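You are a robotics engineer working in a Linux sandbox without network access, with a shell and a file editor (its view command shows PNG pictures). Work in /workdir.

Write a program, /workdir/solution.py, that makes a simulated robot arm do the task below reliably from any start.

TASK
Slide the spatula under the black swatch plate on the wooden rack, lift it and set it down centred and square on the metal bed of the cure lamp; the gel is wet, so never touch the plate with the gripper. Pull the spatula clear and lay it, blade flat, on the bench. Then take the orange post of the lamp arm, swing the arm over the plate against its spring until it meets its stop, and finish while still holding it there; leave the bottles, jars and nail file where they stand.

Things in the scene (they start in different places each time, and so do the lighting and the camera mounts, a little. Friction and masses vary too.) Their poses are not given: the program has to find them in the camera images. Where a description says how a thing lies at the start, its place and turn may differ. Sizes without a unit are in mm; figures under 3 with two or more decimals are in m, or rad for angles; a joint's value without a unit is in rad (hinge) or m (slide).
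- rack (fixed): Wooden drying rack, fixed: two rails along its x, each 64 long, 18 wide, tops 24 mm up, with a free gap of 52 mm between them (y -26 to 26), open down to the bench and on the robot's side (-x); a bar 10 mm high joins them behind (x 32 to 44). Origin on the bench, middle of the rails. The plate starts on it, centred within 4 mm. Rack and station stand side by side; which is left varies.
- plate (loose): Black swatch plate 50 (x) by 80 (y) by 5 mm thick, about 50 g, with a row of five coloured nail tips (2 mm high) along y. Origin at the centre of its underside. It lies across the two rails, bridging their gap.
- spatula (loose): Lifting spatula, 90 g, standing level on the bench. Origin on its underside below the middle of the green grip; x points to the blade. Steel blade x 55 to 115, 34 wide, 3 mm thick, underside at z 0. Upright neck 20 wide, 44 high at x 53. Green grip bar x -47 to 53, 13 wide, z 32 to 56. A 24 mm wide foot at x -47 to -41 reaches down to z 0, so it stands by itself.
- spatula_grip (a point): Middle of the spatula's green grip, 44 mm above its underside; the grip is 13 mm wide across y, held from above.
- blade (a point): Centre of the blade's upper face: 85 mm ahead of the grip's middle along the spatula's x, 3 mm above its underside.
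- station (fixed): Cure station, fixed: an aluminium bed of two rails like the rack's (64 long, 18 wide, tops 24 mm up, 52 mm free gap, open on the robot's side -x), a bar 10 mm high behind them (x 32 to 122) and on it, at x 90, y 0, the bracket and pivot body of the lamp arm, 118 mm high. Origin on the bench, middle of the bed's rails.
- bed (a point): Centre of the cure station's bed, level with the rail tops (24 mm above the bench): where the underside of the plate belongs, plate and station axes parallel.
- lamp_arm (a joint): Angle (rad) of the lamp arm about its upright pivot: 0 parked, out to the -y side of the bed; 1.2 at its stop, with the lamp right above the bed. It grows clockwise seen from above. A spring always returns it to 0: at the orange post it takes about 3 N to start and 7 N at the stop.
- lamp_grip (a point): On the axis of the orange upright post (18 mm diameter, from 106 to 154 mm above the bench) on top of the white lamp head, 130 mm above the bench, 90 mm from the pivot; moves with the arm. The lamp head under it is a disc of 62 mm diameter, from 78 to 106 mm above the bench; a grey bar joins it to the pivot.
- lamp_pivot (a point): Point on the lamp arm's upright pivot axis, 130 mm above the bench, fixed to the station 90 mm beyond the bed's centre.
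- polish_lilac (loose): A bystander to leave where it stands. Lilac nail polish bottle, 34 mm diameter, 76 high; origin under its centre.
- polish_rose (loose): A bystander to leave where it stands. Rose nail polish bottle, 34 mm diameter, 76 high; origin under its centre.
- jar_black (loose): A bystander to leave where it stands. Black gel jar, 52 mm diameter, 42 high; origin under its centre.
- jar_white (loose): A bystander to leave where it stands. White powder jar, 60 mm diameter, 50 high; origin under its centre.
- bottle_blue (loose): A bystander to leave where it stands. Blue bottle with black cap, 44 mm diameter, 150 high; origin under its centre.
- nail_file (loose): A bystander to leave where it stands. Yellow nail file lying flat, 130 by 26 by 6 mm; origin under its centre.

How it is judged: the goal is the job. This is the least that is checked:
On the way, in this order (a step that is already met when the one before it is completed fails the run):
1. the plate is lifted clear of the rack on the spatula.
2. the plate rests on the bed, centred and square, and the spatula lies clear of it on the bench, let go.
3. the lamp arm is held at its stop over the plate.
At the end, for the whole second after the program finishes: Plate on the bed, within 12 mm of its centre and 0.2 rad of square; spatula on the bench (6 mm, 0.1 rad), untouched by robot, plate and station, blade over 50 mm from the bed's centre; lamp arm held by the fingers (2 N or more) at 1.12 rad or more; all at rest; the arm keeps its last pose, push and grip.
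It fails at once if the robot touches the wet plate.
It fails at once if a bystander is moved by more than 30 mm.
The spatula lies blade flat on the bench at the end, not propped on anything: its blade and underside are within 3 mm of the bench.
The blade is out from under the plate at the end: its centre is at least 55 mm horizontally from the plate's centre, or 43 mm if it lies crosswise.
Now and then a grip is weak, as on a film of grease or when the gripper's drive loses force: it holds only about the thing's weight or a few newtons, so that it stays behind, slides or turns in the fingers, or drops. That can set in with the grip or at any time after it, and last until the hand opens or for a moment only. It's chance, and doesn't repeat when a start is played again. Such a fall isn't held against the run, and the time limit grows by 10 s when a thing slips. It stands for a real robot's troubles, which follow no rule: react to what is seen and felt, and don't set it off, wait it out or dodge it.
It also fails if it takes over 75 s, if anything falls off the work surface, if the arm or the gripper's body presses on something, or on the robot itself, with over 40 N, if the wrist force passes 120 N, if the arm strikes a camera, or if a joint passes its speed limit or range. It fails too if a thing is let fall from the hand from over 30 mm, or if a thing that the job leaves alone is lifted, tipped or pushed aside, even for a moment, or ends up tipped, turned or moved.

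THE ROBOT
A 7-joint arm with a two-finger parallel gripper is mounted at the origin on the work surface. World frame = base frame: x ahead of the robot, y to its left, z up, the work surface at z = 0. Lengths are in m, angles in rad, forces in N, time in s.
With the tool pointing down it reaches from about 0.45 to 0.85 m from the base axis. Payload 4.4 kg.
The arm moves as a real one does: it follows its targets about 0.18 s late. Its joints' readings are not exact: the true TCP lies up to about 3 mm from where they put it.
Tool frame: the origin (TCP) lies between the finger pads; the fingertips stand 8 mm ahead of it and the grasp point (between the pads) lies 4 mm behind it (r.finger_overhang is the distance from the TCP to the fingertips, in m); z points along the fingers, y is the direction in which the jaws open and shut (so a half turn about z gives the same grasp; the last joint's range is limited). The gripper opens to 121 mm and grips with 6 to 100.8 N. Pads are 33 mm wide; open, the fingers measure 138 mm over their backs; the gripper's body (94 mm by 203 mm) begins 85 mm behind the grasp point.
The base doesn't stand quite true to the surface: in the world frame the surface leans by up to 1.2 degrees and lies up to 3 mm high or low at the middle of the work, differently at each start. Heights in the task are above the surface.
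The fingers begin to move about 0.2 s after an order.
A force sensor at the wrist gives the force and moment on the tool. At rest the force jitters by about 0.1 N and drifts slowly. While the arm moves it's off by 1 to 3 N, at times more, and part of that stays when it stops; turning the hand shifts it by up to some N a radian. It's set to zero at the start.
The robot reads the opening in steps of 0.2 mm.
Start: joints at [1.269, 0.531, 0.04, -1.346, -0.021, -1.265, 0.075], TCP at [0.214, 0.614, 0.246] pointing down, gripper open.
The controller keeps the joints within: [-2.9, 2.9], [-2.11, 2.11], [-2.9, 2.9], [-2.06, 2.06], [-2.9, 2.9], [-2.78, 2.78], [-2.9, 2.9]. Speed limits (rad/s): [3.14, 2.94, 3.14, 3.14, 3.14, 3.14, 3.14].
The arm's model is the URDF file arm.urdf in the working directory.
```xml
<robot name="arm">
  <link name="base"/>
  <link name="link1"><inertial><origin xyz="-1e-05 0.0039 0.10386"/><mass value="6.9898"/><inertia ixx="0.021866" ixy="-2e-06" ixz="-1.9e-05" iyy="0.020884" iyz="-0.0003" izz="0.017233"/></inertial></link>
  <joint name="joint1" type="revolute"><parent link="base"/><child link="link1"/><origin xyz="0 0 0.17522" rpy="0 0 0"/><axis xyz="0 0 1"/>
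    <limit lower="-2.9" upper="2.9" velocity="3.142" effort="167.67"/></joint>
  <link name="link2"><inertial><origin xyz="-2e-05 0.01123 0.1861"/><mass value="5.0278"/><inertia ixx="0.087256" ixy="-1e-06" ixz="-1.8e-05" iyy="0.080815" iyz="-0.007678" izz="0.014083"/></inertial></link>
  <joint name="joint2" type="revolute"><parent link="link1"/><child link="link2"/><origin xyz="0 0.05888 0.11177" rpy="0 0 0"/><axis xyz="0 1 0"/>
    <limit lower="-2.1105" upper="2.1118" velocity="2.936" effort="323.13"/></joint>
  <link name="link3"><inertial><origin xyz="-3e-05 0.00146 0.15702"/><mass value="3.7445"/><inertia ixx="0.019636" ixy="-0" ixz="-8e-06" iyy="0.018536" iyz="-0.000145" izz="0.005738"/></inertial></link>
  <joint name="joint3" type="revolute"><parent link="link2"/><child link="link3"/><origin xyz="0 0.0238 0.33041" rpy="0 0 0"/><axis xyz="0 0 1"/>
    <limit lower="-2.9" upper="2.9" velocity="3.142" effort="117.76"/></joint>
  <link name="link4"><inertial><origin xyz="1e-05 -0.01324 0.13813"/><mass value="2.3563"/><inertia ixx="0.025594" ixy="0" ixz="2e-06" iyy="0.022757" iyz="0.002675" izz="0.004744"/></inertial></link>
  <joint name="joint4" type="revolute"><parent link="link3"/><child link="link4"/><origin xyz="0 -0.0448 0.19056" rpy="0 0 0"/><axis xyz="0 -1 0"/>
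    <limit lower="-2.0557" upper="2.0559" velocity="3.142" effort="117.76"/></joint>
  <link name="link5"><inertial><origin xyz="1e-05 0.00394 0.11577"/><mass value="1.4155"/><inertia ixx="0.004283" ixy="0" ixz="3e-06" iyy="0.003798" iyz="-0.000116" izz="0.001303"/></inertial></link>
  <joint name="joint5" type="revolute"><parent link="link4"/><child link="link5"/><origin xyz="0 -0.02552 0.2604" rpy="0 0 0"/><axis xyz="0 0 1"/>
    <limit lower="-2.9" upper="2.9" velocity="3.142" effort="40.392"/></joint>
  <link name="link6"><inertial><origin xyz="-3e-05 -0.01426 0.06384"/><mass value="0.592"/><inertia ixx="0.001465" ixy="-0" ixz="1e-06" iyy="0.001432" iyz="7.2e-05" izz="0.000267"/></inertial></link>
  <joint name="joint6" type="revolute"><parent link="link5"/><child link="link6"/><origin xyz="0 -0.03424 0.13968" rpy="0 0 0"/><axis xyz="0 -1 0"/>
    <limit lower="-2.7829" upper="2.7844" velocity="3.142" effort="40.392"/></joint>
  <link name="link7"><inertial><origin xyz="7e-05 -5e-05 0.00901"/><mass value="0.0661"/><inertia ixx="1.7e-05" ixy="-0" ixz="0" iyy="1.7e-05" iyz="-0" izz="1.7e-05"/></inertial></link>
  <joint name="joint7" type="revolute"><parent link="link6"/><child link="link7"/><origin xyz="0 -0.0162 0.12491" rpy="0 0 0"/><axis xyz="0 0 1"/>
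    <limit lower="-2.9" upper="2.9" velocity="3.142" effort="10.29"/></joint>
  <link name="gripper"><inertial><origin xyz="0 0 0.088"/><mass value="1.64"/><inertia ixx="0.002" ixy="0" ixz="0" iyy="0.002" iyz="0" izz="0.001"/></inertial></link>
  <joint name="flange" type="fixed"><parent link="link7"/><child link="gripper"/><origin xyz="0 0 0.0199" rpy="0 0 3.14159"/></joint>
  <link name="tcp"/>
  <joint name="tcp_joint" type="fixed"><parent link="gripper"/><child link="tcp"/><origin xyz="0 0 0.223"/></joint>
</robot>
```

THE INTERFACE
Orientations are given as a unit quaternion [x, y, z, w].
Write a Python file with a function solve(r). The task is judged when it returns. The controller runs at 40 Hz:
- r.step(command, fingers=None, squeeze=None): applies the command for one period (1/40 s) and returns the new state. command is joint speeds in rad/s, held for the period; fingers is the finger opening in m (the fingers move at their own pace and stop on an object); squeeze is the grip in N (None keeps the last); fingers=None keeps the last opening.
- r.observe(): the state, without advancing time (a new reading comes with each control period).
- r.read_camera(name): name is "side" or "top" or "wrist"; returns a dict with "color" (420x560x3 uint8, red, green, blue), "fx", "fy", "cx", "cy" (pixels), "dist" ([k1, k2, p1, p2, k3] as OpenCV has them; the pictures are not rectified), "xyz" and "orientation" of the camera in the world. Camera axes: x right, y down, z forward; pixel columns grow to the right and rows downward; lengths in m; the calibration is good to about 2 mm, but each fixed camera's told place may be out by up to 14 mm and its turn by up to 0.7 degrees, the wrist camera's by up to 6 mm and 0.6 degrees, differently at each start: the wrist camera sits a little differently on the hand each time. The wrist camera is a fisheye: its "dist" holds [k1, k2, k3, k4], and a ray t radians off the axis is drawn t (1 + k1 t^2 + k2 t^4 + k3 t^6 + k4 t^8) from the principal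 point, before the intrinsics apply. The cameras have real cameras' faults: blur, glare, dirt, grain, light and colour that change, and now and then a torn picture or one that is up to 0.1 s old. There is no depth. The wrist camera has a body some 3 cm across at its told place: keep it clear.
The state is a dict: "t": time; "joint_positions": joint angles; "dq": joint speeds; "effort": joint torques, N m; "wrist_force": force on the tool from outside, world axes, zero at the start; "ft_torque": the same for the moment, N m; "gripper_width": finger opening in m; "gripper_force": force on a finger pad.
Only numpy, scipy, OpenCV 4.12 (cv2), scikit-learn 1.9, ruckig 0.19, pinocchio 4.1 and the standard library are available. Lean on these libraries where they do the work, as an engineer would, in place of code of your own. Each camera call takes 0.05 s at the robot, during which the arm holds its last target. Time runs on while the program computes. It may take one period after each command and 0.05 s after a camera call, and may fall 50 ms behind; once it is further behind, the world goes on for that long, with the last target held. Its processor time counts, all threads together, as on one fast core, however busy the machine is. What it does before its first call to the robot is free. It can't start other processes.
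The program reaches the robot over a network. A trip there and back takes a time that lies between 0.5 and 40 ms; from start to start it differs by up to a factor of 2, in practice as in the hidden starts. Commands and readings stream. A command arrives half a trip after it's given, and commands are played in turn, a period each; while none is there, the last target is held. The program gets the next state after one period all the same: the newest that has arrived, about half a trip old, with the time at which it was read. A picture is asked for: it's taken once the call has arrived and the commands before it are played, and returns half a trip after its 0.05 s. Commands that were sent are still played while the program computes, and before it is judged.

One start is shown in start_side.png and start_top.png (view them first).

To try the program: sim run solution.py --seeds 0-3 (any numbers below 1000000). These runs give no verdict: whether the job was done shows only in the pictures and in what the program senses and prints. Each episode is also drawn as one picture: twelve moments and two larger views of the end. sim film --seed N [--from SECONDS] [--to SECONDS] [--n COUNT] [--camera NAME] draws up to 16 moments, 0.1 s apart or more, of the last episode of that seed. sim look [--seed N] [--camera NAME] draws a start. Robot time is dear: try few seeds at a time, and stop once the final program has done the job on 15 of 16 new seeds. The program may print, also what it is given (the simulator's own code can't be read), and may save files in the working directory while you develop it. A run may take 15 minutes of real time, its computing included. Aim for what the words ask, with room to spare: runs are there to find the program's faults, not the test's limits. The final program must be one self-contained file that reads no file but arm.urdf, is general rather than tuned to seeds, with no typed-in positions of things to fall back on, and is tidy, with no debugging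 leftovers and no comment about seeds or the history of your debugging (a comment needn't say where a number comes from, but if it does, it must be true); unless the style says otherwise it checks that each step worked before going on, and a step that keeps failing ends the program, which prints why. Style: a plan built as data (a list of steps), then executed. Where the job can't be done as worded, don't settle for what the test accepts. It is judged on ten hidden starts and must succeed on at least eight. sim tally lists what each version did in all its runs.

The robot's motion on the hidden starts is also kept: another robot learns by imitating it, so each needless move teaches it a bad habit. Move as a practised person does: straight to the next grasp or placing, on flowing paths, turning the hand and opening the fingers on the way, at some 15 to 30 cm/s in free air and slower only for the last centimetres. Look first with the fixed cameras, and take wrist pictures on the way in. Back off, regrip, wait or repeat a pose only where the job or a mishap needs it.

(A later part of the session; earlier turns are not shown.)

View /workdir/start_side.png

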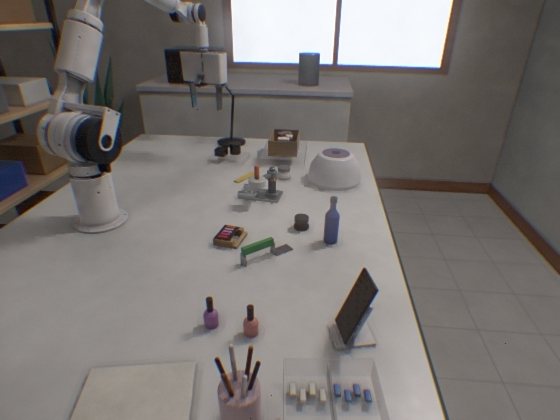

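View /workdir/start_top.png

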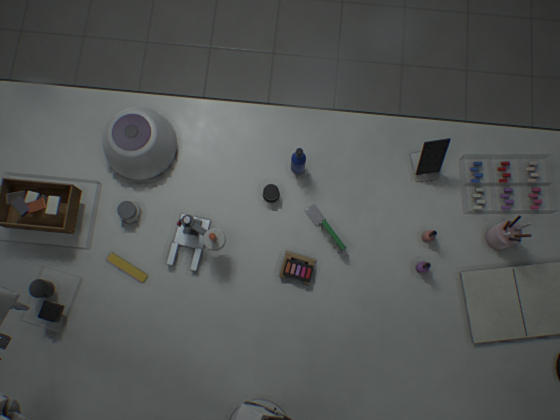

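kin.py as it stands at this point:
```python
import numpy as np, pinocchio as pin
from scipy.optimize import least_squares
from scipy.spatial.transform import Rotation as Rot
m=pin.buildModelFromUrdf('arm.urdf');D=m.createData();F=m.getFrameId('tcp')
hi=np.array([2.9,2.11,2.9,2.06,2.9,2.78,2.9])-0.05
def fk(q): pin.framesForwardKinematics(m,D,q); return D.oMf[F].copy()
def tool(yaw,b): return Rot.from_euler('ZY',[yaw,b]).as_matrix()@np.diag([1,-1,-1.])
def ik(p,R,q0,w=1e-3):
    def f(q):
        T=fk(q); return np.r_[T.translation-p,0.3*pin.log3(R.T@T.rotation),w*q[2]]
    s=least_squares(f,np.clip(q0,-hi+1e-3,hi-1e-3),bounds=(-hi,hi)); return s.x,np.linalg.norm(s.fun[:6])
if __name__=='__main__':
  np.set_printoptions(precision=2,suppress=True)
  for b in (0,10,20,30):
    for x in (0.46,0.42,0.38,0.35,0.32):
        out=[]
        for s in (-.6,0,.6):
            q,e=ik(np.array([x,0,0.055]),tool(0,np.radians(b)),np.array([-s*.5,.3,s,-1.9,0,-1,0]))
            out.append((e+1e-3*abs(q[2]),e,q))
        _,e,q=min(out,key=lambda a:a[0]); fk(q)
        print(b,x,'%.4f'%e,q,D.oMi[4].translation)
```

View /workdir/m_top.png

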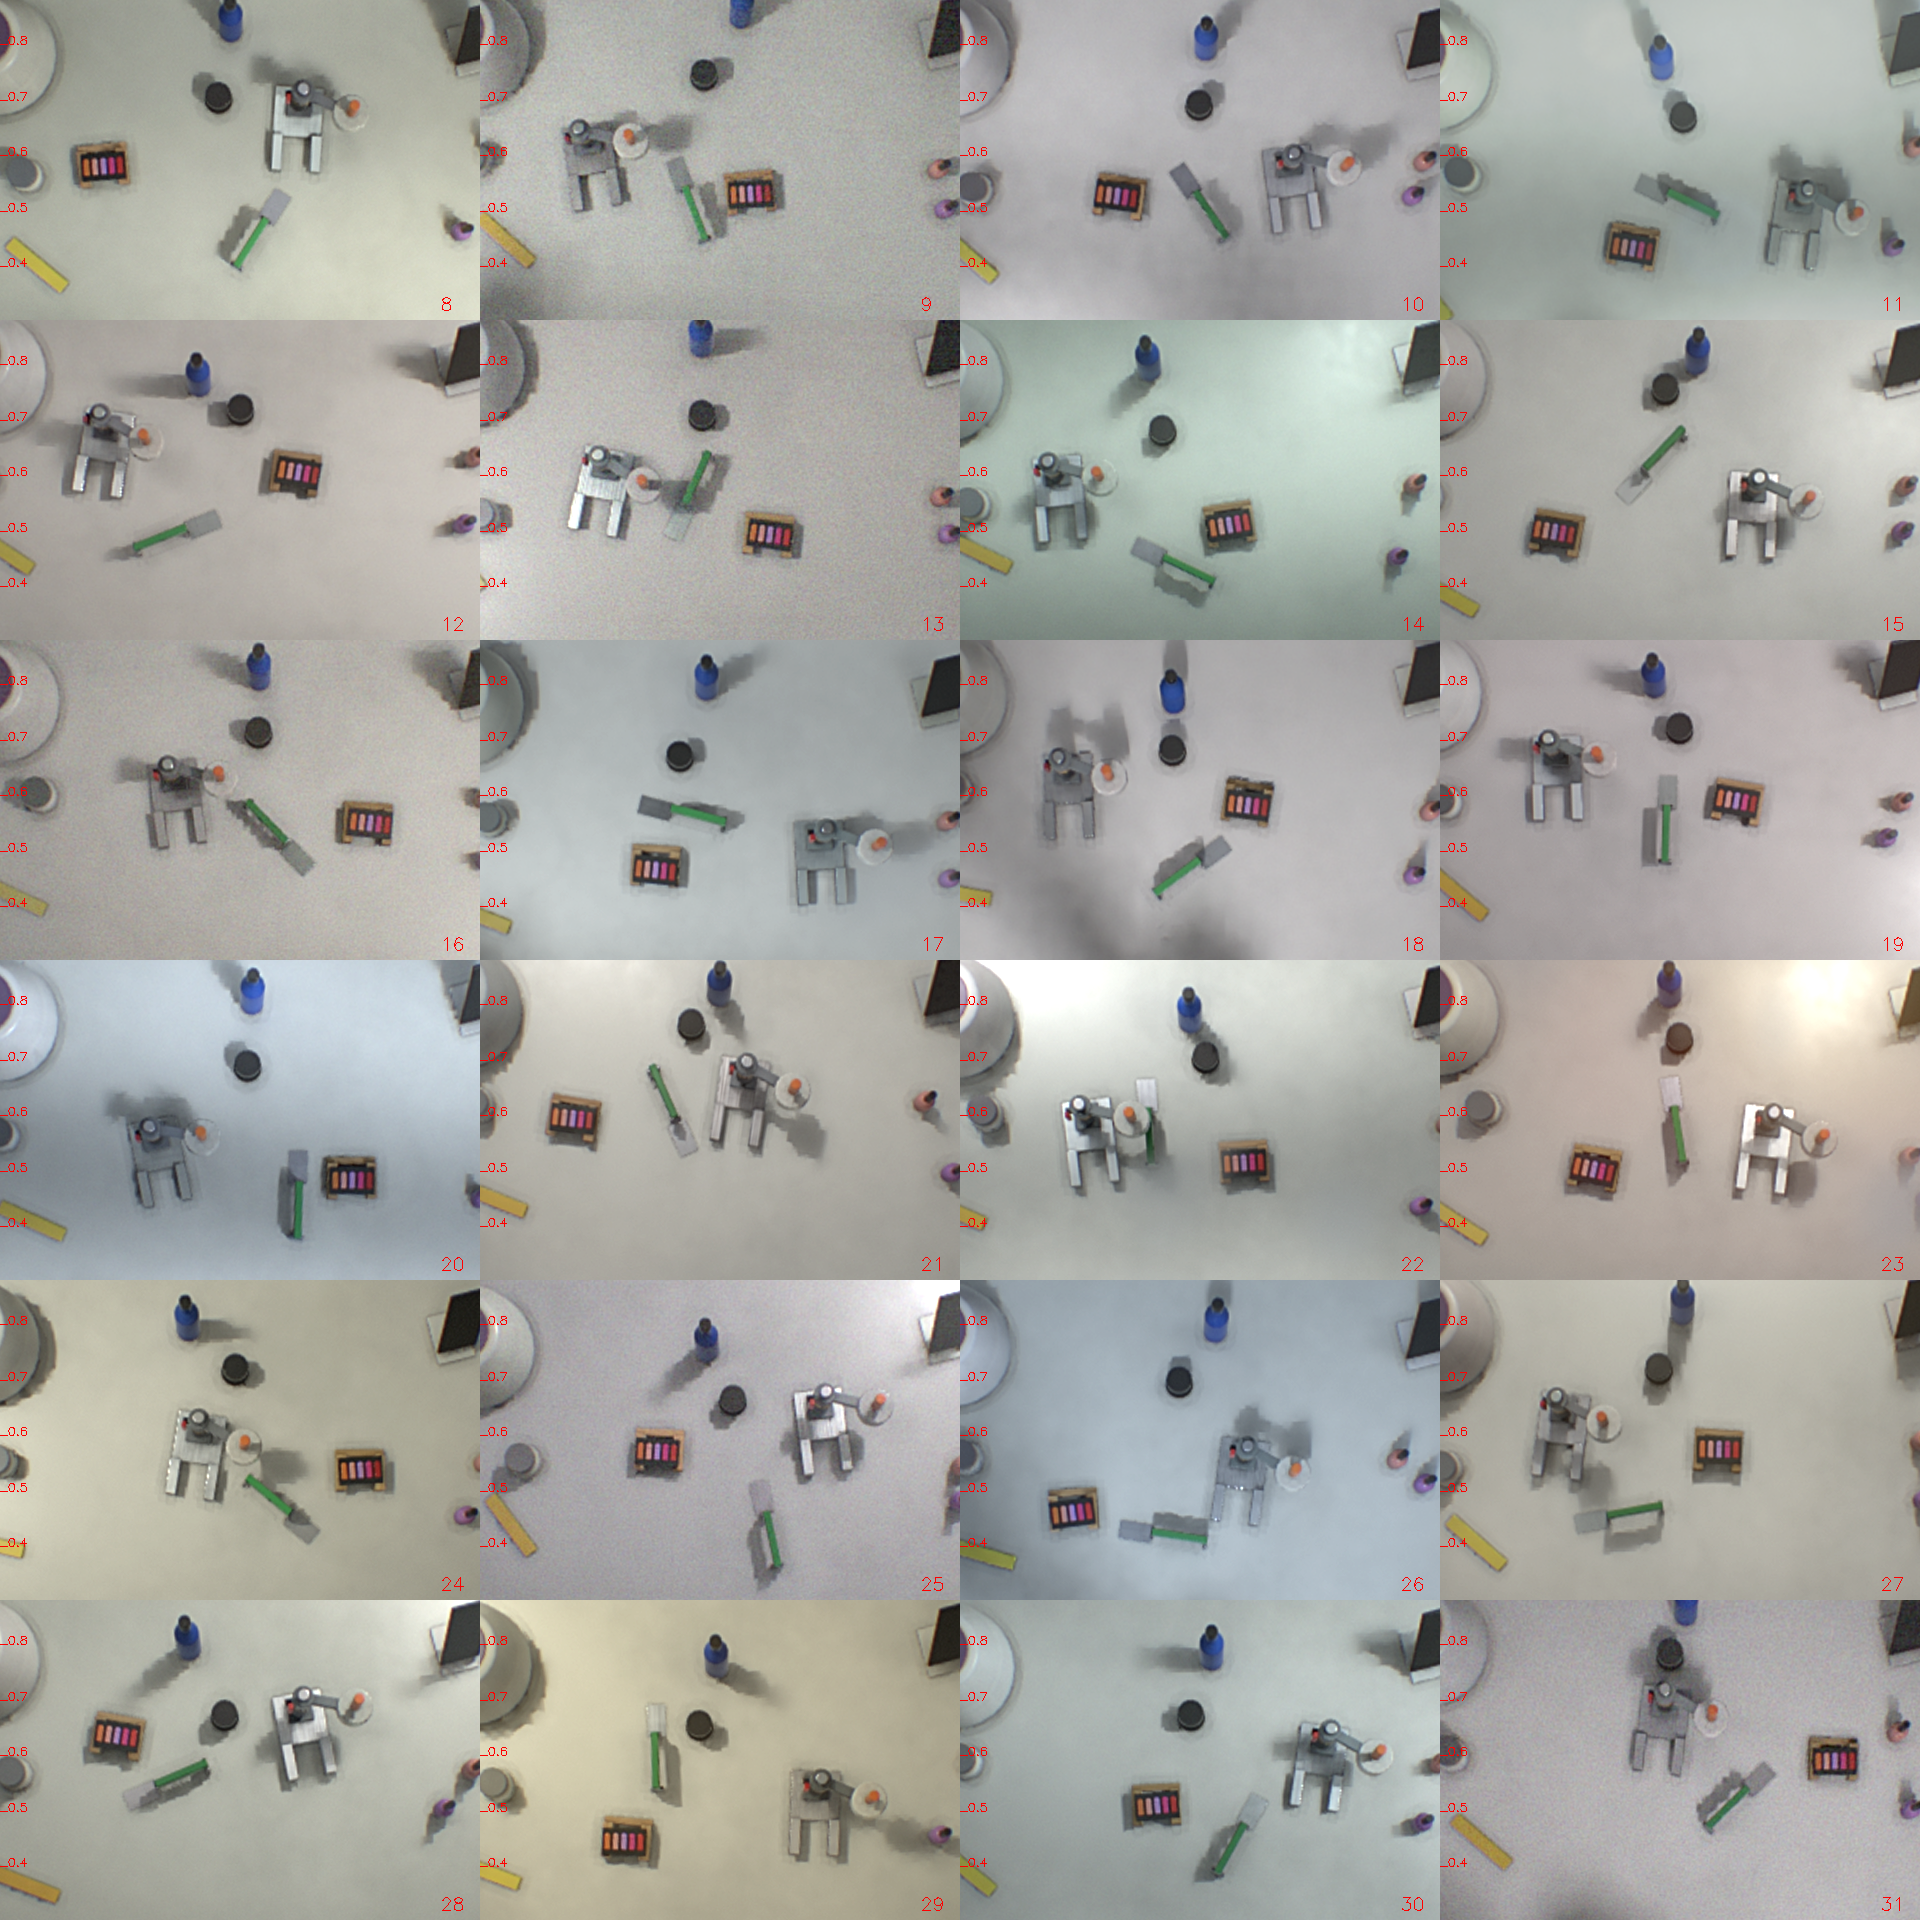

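```bash
cd /workdir; cat > look.py <<'E'
import numpy as np, pickle, sys
sys.path.insert(0,'/workdir')
from kin import *
def solve(r):
    s=r.observe(); q=s['joint_positions'].copy(); pics=[]; log=[]
    for n in ['top','side','wrist']: pics.append((n,r.read_camera(n),r.observe()))
    W=[((.5,.2,.2),0,0),((.53,.13,.08),0,0),((.45,.13,.09),0,.35),((.40,0,.15),-.8,.1),((.42,.0,.10),-.8,.0),((.42,-.18,.12),-.1,.35),((.44,-.18,.08),-.1,.35),((.5,-.2,.2),.5,.0),((.6,-.28,.2),1.1,0),((.6,-.2,.2),-1.2,0)]
    qs=[];qq=np.array([0,.5,0,-1.8,0,-1,0.])
    for p,y,b in W:
        qq,e=ik(np.array(p),tool(y,b),qq); qs.append(qq)
    for qq in qs:
        n=int(max(1.0,np.abs(qq-q).max()*1.6)*40); q0=q.copy()
        for i in range(1,n+16):
            u=min(1,i/n); qn=q0+(qq-q0)*(10*u**3-15*u**4+6*u**5)
            s=r.step((qn-q)*40,fingers=0.05); q=qn; log.append((q,s))
            if i==int(n*.7): pics.append(('moving',r.read_camera('wrist'),r.observe()))
        pics.append(('wrist',r.read_camera('wrist'),r.observe()))
    pickle.dump((pics,log),open('data/look.pkl','wb'))
E
sim run look.py --seeds 4; python - <<'E'
import pickle,cv2,numpy as np
from kin import *
np.set_printoptions(precision=4,suppress=True,linewidth=160)
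pics,log=pickle.load(open('data/look.pkl','rb'))
ims=[c['color'][:290,110:450,::-1] for n,c,s in pics[3:] if n=='wrist'][1:]
cv2.imwrite('m.png',cv2.resize(np.vstack([np.hstack(ims[i:i+3]) for i in (0,3,6)]),None,fx=2,fy=2,interpolation=cv2.INTER_CUBIC))
for n,c,s in pics[2:]:
    T=fk(s['joint_positions']).inverse()*pin.SE3(Rot.from_quat(c['orientation']).as_matrix(),c['xyz']);print(n,s['t'],T.translation,Rot.from_matrix(T.rotation).as_rotvec())
for q,s in log[::12]: print('%.3f'%s['t'],q-s['joint_positions'],s['wrist_force'].round(2),s['ft_torque'].round(3),round(s['gripper_width'],4))
E
```

View /workdir/m.png

```text
seed 4: ran (20.1 s, 0.12 s of it while the program computed)
  peaks (forces smoothed over 0.04 s; joint_speed as a share of its limit): {'wrist_N': 4.39, 'joint_speed': 0.37}
seed 4 drawn, picture: /workdir/pics/film_33_4.png
1 run
wrist 0.1667 [ 0.0745  0.001  -0.2032] [-0.1783 -0.1781  1.5631]
moving 1.2417 [ 0.0724 -0.0388 -0.2062] [-0.183  -0.1692  1.4827]
wrist 2.0833 [ 0.0745  0.0009 -0.2032] [-0.1784 -0.1781  1.5628]
moving 2.85 [ 0.072  -0.0062 -0.2152] [-0.1773 -0.1776  1.5624]
wrist 3.5833 [ 0.0745  0.001  -0.2033] [-0.1782 -0.1781  1.5631]
moving 4.3417 [ 0.0752  0.0011 -0.2058] [-0.1557 -0.1549  1.5652]
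wrist 5.0833 [ 0.0745  0.001  -0.2032] [-0.1781 -0.1779  1.5632]
moving 5.85 [ 0.0781 -0.0227 -0.1957] [-0.2144 -0.1722  1.4882]
wrist 6.5833 [ 0.0745  0.0008 -0.2032] [-0.1786 -0.178   1.5626]
moving 7.3417 [ 0.0748  0.0021 -0.2066] [-0.185  -0.1865  1.5623]
wrist 8.0833 [ 0.0745  0.001  -0.2032] [-0.1784 -0.1783  1.563 ]
moving 9.025 [ 0.0654 -0.0096 -0.2022] [-0.1521 -0.1692  1.6143]
wrist 9.8333 [ 0.0745  0.001  -0.2032] [-0.1782 -0.1782  1.5636]
moving 10.5917 [ 0.0717  0.0013 -0.2059] [-0.1782 -0.178   1.5633]
wrist 11.3333 [ 0.0745  0.001  -0.2033] [-0.1783 -0.1781  1.5631]
moving 12.15 [ 0.0771  0.0048 -0.1886] [-0.1888 -0.2174  1.6121]
wrist 12.9083 [ 0.0746  0.001  -0.2031] [-0.1784 -0.1784  1.5633]
moving 13.6917 [ 0.0744 -0.0058 -0.2037] [-0.1753 -0.1832  1.6098]
wrist 14.45 [ 0.0745  0.001  -0.2032] [-0.1784 -0.1781  1.5635]
moving 17.1917 [ 0.0757 -0.0015 -0.2032] [-0.1816 -0.1723  1.5121]
wrist 18.8 [ 0.0745  0.001  -0.2032] [-0.1784 -0.1782  1.563 ]
0.308 [-0.0001 -0.     -0.     -0.      0.      0.      0.    ] [-0.01 -0.04 -0.06] [0.003 0.002 0.008] 0.1212
0.608 [-0.0687 -0.013  -0.0043 -0.0317  0.0018  0.0185  0.03  ] [-1.7   1.03  0.4 ] [0.125 0.185 0.011] 0.1085
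0.908 [-0.1893 -0.0353 -0.0116 -0.0871  0.0049  0.051   0.0845] [-0.22  3.64 -0.12] [0.217 0.087 0.004] 0.0595
1.267 [-0.1218 -0.0227 -0.0053 -0.0581  0.0053  0.0348  0.0577] [ 2.84 -3.29 -0.88] [-0.355 -0.297 -0.024] 0.0499
1.567 [-0.0518 -0.0094 -0.0023 -0.0258  0.003   0.0161  0.0259] [ 0.71 -1.39 -0.28] [-0.185 -0.073 -0.009] 0.0499
1.867 [-0.0029 -0.0001 -0.     -0.0025  0.0003  0.0012  0.0018] [ 0.26  0.91 -0.2 ] [-0.013 -0.012 -0.011] 0.0499
2.233 [-0.005   0.0046 -0.     -0.0037  0.0001  0.0068 -0.0037] [-0.05  1.3   0.04] [ 0.019  0.002 -0.008] 0.0499
2.533 [-0.0366  0.0423 -0.0001 -0.029   0.0001  0.0671 -0.0354] [-0.66  1.71  1.15] [ 0.079  0.008 -0.012] 0.0499
2.900 [-0.0241  0.0268 -0.     -0.0198  0.0001  0.0483 -0.0262] [ 0.43  0.46 -0.92] [-0.085 -0.044 -0.025] 0.0499
3.200 [-0.0051  0.0065 -0.0001 -0.005   0.0001  0.0111 -0.006 ] [ 0.54  0.56 -0.65] [-0.036 -0.024 -0.009] 0.0499
3.500 [-0.0008  0.0019 -0.0001 -0.0012  0.0001  0.0006 -0.0003] [0.34 1.08 0.14] [ 0.014 -0.02  -0.003] 0.0499
3.858 [-0.0029  0.0099 -0.0001  0.0148  0.0116 -0.0434 -0.0089] [0.08 0.96 0.07] [ 0.015 -0.043 -0.008] 0.0499
4.158 [-0.0077  0.0258 -0.0001  0.0401  0.0328 -0.1208 -0.0257] [-0.03  0.13 -0.17] [ 0.011 -0.221 -0.006] 0.0499
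4.517 [-0.0034  0.0114 -0.0001  0.0188  0.0156 -0.0578 -0.0123] [0.12 1.28 0.02] [ 0.012 -0.479 -0.019] 0.0499
4.817 [-0.0002  0.0014 -0.0001  0.0013  0.0015 -0.0054 -0.0011] [0.4  0.83 0.38] [-0.001 -0.57  -0.013] 0.0499
5.183 [-0.0007 -0.0017 -0.002  -0.0031  0.0008  0.0019  0.0038] [0.36 1.   0.05] [ 0.003 -0.596 -0.012] 0.0499
5.483 [-0.0161 -0.0687 -0.051  -0.067   0.0155  0.0539  0.0956] [ 1.15  1.82 -1.01] [ 0.102 -0.623 -0.051] 0.0499
5.783 [-0.0214 -0.0913 -0.0685 -0.0916  0.022   0.075   0.1334] [0.61 0.48 1.22] [-0.093 -0.371 -0.008] 0.0499
6.150 [-0.0039 -0.0166 -0.0132 -0.0201  0.0052  0.0176  0.03  ] [-0.01  0.43 -0.14] [-0.196 -0.101 -0.008] 0.0499
6.450 [-0.0003 -0.0013 -0.0012 -0.0022  0.0003  0.0011  0.0017] [ 0.61  1.11 -0.02] [-0.125 -0.134 -0.015] 0.0499
6.808 [ 0.0222  0.0144 -0.024  -0.0009  0.0149  0.0117 -0.0121] [0.43 1.12 0.33] [-0.139 -0.133 -0.014] 0.0499
7.108 [ 0.0905  0.0579 -0.1    -0.0009  0.0623  0.0492 -0.0496] [0.34 1.18 0.  ] [-0.12  -0.113 -0.018] 0.0499
7.467 [ 0.0507  0.031  -0.0565 -0.0006  0.0365  0.0289 -0.0296] [ 0.56  1.52 -0.17] [-0.045 -0.06  -0.015] 0.0499
7.767 [ 0.0054  0.0036 -0.0062 -0.0006  0.0045  0.0035 -0.0038] [0.64 1.21 0.02] [-0.004 -0.039 -0.025] 0.0499
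8.133 [ 0.0005  0.0015 -0.0001 -0.0005 -0.     -0.0002 -0.0005] [ 0.67  1.37 -0.11] [-0.002 -0.021 -0.017] 0.0499
8.433 [-0.0842  0.0074  0.0609  0.0286 -0.0474 -0.0468 -0.0656] [-0.24  1.98  0.11] [ 0.058 -0.009 -0.023] 0.0499
8.733 [-0.199   0.016   0.1424  0.0672 -0.113  -0.1115 -0.1586] [ 0.53  2.4  -0.28] [ 0.061 -0.205 -0.031] 0.0499
9.100 [-0.1117  0.0084  0.082   0.0384 -0.0661 -0.0671 -0.0952] [ 1.26 -0.23  0.77] [-0.15  -0.543  0.015] 0.0499
9.400 [-0.0294  0.0025  0.0231  0.0104 -0.0186 -0.0197 -0.0271] [0.21 0.25 0.26] [-0.15  -0.568  0.014] 0.0499
9.700 [-0.0026  0.0009  0.0019  0.0003 -0.0013 -0.0014 -0.0015] [0.33 0.92 0.32] [-0.052 -0.584 -0.008] 0.0499
10.058 [-0.0003  0.0065  0.0003  0.0011  0.0002  0.0042  0.0008] [0.22 0.95 0.23] [-0.054 -0.574 -0.011] 0.0499
10.358 [0.0039 0.0244 0.0001 0.0061 0.001  0.0169 0.0035] [0.16 0.99 0.01] [-0.063 -0.561 -0.018] 0.0499
10.717 [ 0.0019  0.0129 -0.0001  0.0033  0.0009  0.0096  0.0019] [ 0.23  0.66 -0.09] [-0.043 -0.587 -0.009] 0.0499
11.017 [ 0.0002  0.0021 -0.0001 -0.0002  0.0003  0.0012  0.0002] [0.37 1.09 0.23] [-0.055 -0.588 -0.018] 0.0499
11.383 [-0.      0.0008 -0.0001 -0.0007  0.0002  0.0001 -0.0006] [0.08 1.08 0.36] [-0.046 -0.576 -0.022] 0.0499
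11.683 [-0.0081 -0.0403 -0.0001 -0.0026  0.009   0.0141 -0.0991] [ 0.19  1.15 -0.86] [-0.042 -0.562 -0.023] 0.0499
11.983 [-0.0152 -0.0782 -0.0001 -0.005   0.0184  0.0284 -0.2003] [0.62 0.6  0.22] [-0.034 -0.386 -0.019] 0.0499
12.350 [-0.0074 -0.0312 -0.0001 -0.0037  0.0081  0.0124 -0.0876] [0.46 0.5  0.67] [-0.011 -0.084 -0.007] 0.0499
12.650 [-0.0017 -0.0014 -0.0001 -0.0019  0.0009  0.0012 -0.008 ] [-0.02  0.71  0.39] [ 0.006 -0.007 -0.007] 0.0499
13.008 [-0.0006  0.0015 -0.0001  0.0019  0.0001 -0.001  -0.0051] [-0.13  0.53  0.19] [ 0.005 -0.016  0.005] 0.0499
13.308 [-0.0139  0.0449 -0.0001  0.0705  0.     -0.0289 -0.1287] [-1.27  1.51  0.46] [ 0.06   0.073 -0.008] 0.0499
13.608 [-0.0207  0.0651 -0.0001  0.1056  0.     -0.0438 -0.1963] [-0.16  1.05 -0.58] [ 0.004 -0.012 -0.003] 0.0499
13.967 [-0.0057  0.019  -0.0001  0.0315  0.     -0.0146 -0.0607] [ 0.25 -0.    0.37] [-0.047 -0.049  0.006] 0.0499
14.267 [-0.0002  0.0022 -0.0001  0.0018  0.     -0.0013 -0.0039] [-0.01  0.23 -0.03] [-0.003 -0.013  0.007] 0.0499
14.625 [-0.0001  0.0011 -0.0001 -0.0005  0.     -0.0001  0.002 ] [-0.12  0.18  0.09] [ 0.006  0.003 -0.002] 0.0499
14.925 [ 0.0016  0.0001 -0.0001 -0.0019  0.      0.0005  0.0248] [-0.05  0.18 -0.03] [-0.009  0.008  0.004] 0.0499
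15.225 [ 0.0046 -0.0019 -0.0001 -0.0042  0.      0.0023  0.0673] [-0.12 -0.01 -0.14] [0.002 0.002 0.   ] 0.0499
15.525 [ 0.0067 -0.0029 -0.0001 -0.006   0.      0.0033  0.1174] [-0.24 -0.17  0.14] [-0.008 -0.001  0.005] 0.0499
15.825 [ 0.0089 -0.0039 -0.0001 -0.0077  0.      0.004   0.1633] [-0.43  0.25 -0.31] [0.004 0.002 0.001] 0.0499
16.125 [ 0.0105 -0.0046 -0.0001 -0.009   0.      0.0046  0.1966] [-0.01  0.41 -0.4 ] [-0.002 -0.007 -0.013] 0.0499
16.425 [ 0.0112 -0.0049 -0.0001 -0.0096  0.      0.0048  0.2119] [-0.11  0.8   0.11] [ 0.001 -0.013 -0.005] 0.0499
16.725 [ 0.0109 -0.0047 -0.0001 -0.0094  0.      0.0048  0.2069] [ 0.14  0.84 -0.55] [ 0.009 -0.022 -0.01 ] 0.0499
17.025 [ 0.0097 -0.0042 -0.0001 -0.0084  0.      0.0044  0.1825] [1.14 1.19 0.21] [ 0.012 -0.03  -0.008] 0.0499
17.392 [ 0.0069 -0.0029 -0.0001 -0.0063  0.      0.0034  0.1262] [0.73 0.93 0.32] [-0.007 -0.028 -0.011] 0.0499
17.692 [ 0.0052 -0.0022 -0.0001 -0.0049  0.      0.0028  0.0921] [1.02 1.34 0.12] [-0.001 -0.033 -0.015] 0.0499
17.992 [ 0.0029 -0.0011 -0.0001 -0.0031  0.      0.0021  0.0447] [ 0.95  1.26 -0.11] [ 0.004 -0.026 -0.022] 0.0499
18.292 [ 0.0007  0.0002 -0.0001 -0.0013  0.      0.0005  0.0101] [ 0.75  1.02 -0.3 ] [-0.006 -0.026 -0.017] 0.0499
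18.592 [ 0.0001  0.0006 -0.0001 -0.0008  0.      0.0001  0.0006] [ 0.85  1.   -0.  ] [-0.014 -0.034 -0.015] 0.0499
```

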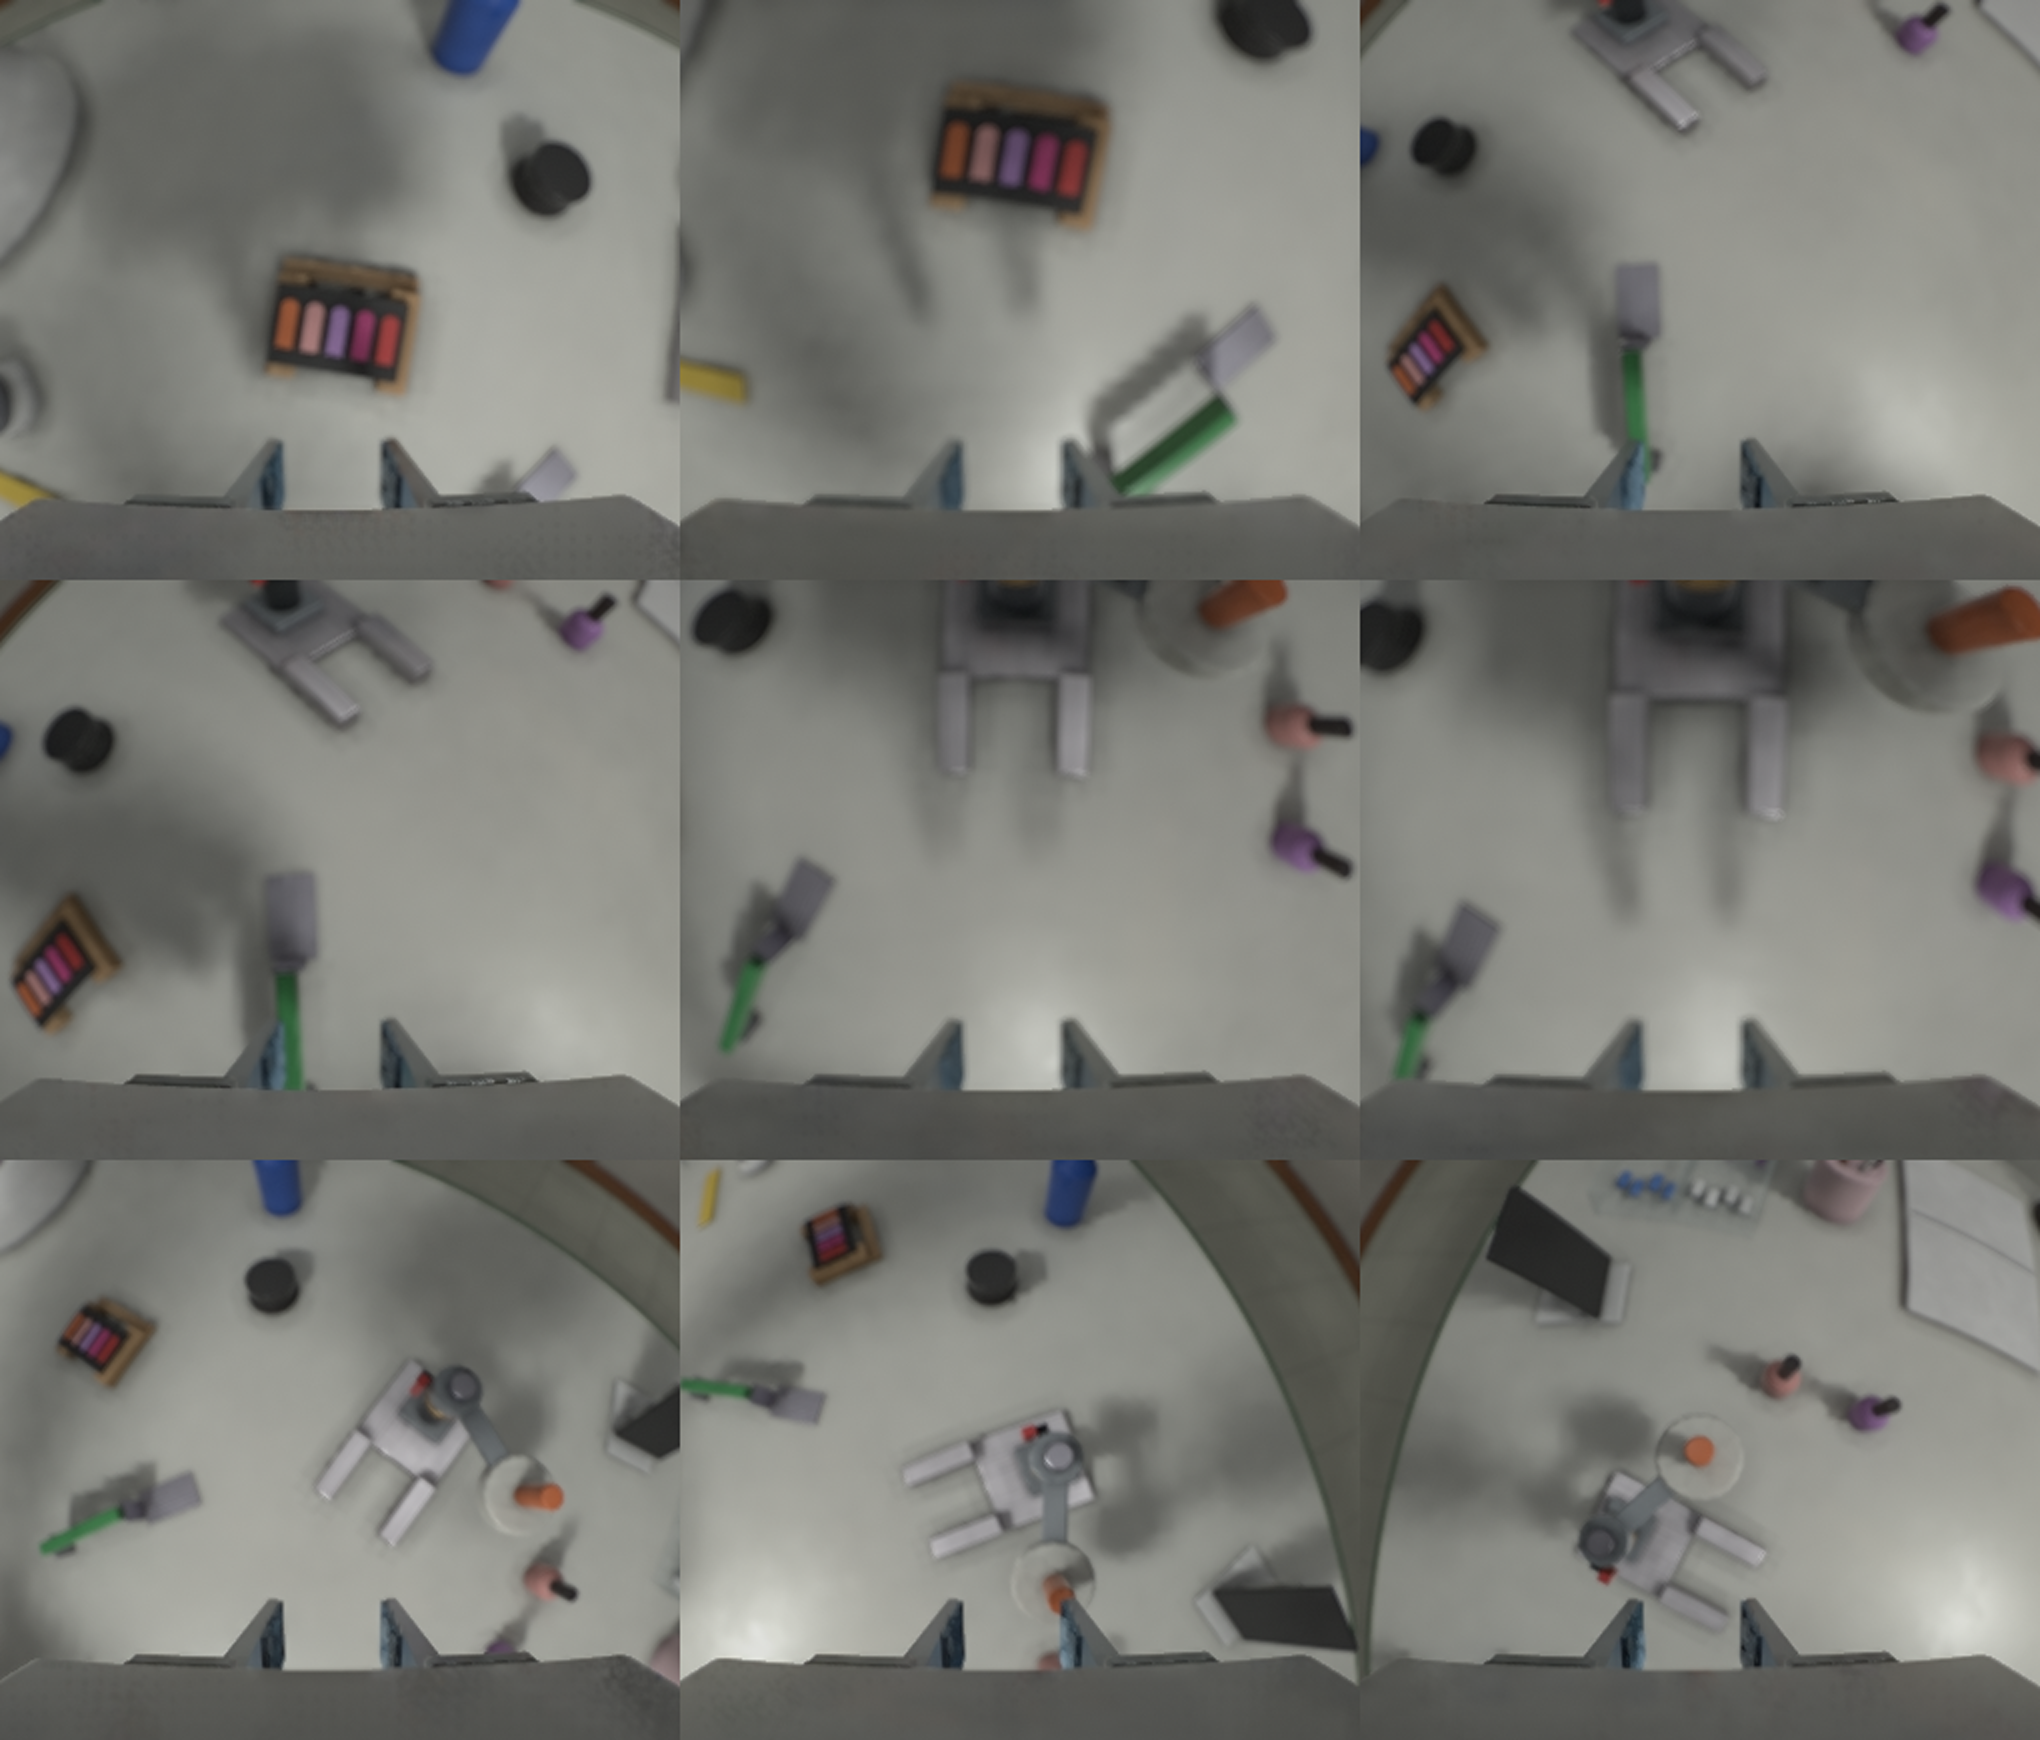

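```bash
cd /workdir; python - <<'E'
import pickle,cv2,numpy as np
from kin import *
pics,log=pickle.load(open('data/look.pkl','rb'))
W=[c for n,c,s in pics[3:] if n=='wrist'][1:]
def rect(c,x0,y0,z,half,yaw=0):
    R=Rot.from_quat(c['orientation']).as_matrix()
    g=np.linspace(half,-half,640); X=g[:,None]+0*g;Y=g+0*g[:,None]
    P=np.stack([x0+X*np.cos(yaw)-Y*np.sin(yaw),y0+X*np.sin(yaw)+Y*np.cos(yaw),z+0*X],-1)
    p=((P-c['xyz'])@R).reshape(-1,1,3)
    K=np.array([[c['fx'],0,c['cx']],[0,c['fy'],c['cy']],[0,0,1]])
    uv=cv2.fisheye.projectPoints(p,np.zeros(3),np.zeros(3),K,c['dist'])[0].reshape(640,640,2).astype('f4')
    im=cv2.remap(c['color'][:,:,::-1],uv,None,cv2.INTER_CUBIC); im=np.clip(im*1.5,0,255).astype('u1')
    for v in np.arange(-half,half,.01):
        k=int((half-v)/2/half*640); cv2.line(im,(k,0),(k,8),(0,0,255));cv2.line(im,(0,k),(8,k),(0,0,255))
    return im
a=[rect(W[0],.585,.125,.031,.08,-.13),rect(W[1],.585,.125,.031,.08,-.13),rect(W[7],.62,-.22,.118,.16,-.1),rect(W[8],.62,-.22,.118,.16,-.1),rect(W[6],.62,-.22,.01,.16,-.1)]
a.append(cv2.resize(pickle.load(open('data/s005.pkl','rb'))['side']['color'][:,:,::-1][160:280,210:330],(640,640),interpolation=cv2.INTER_CUBIC))
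cv2.imwrite('m.png',np.vstack([np.hstack(a[:3]),np.hstack(a[3:])]))
E
```

View /workdir/m.png

View /workdir/pics/film_33_4.png

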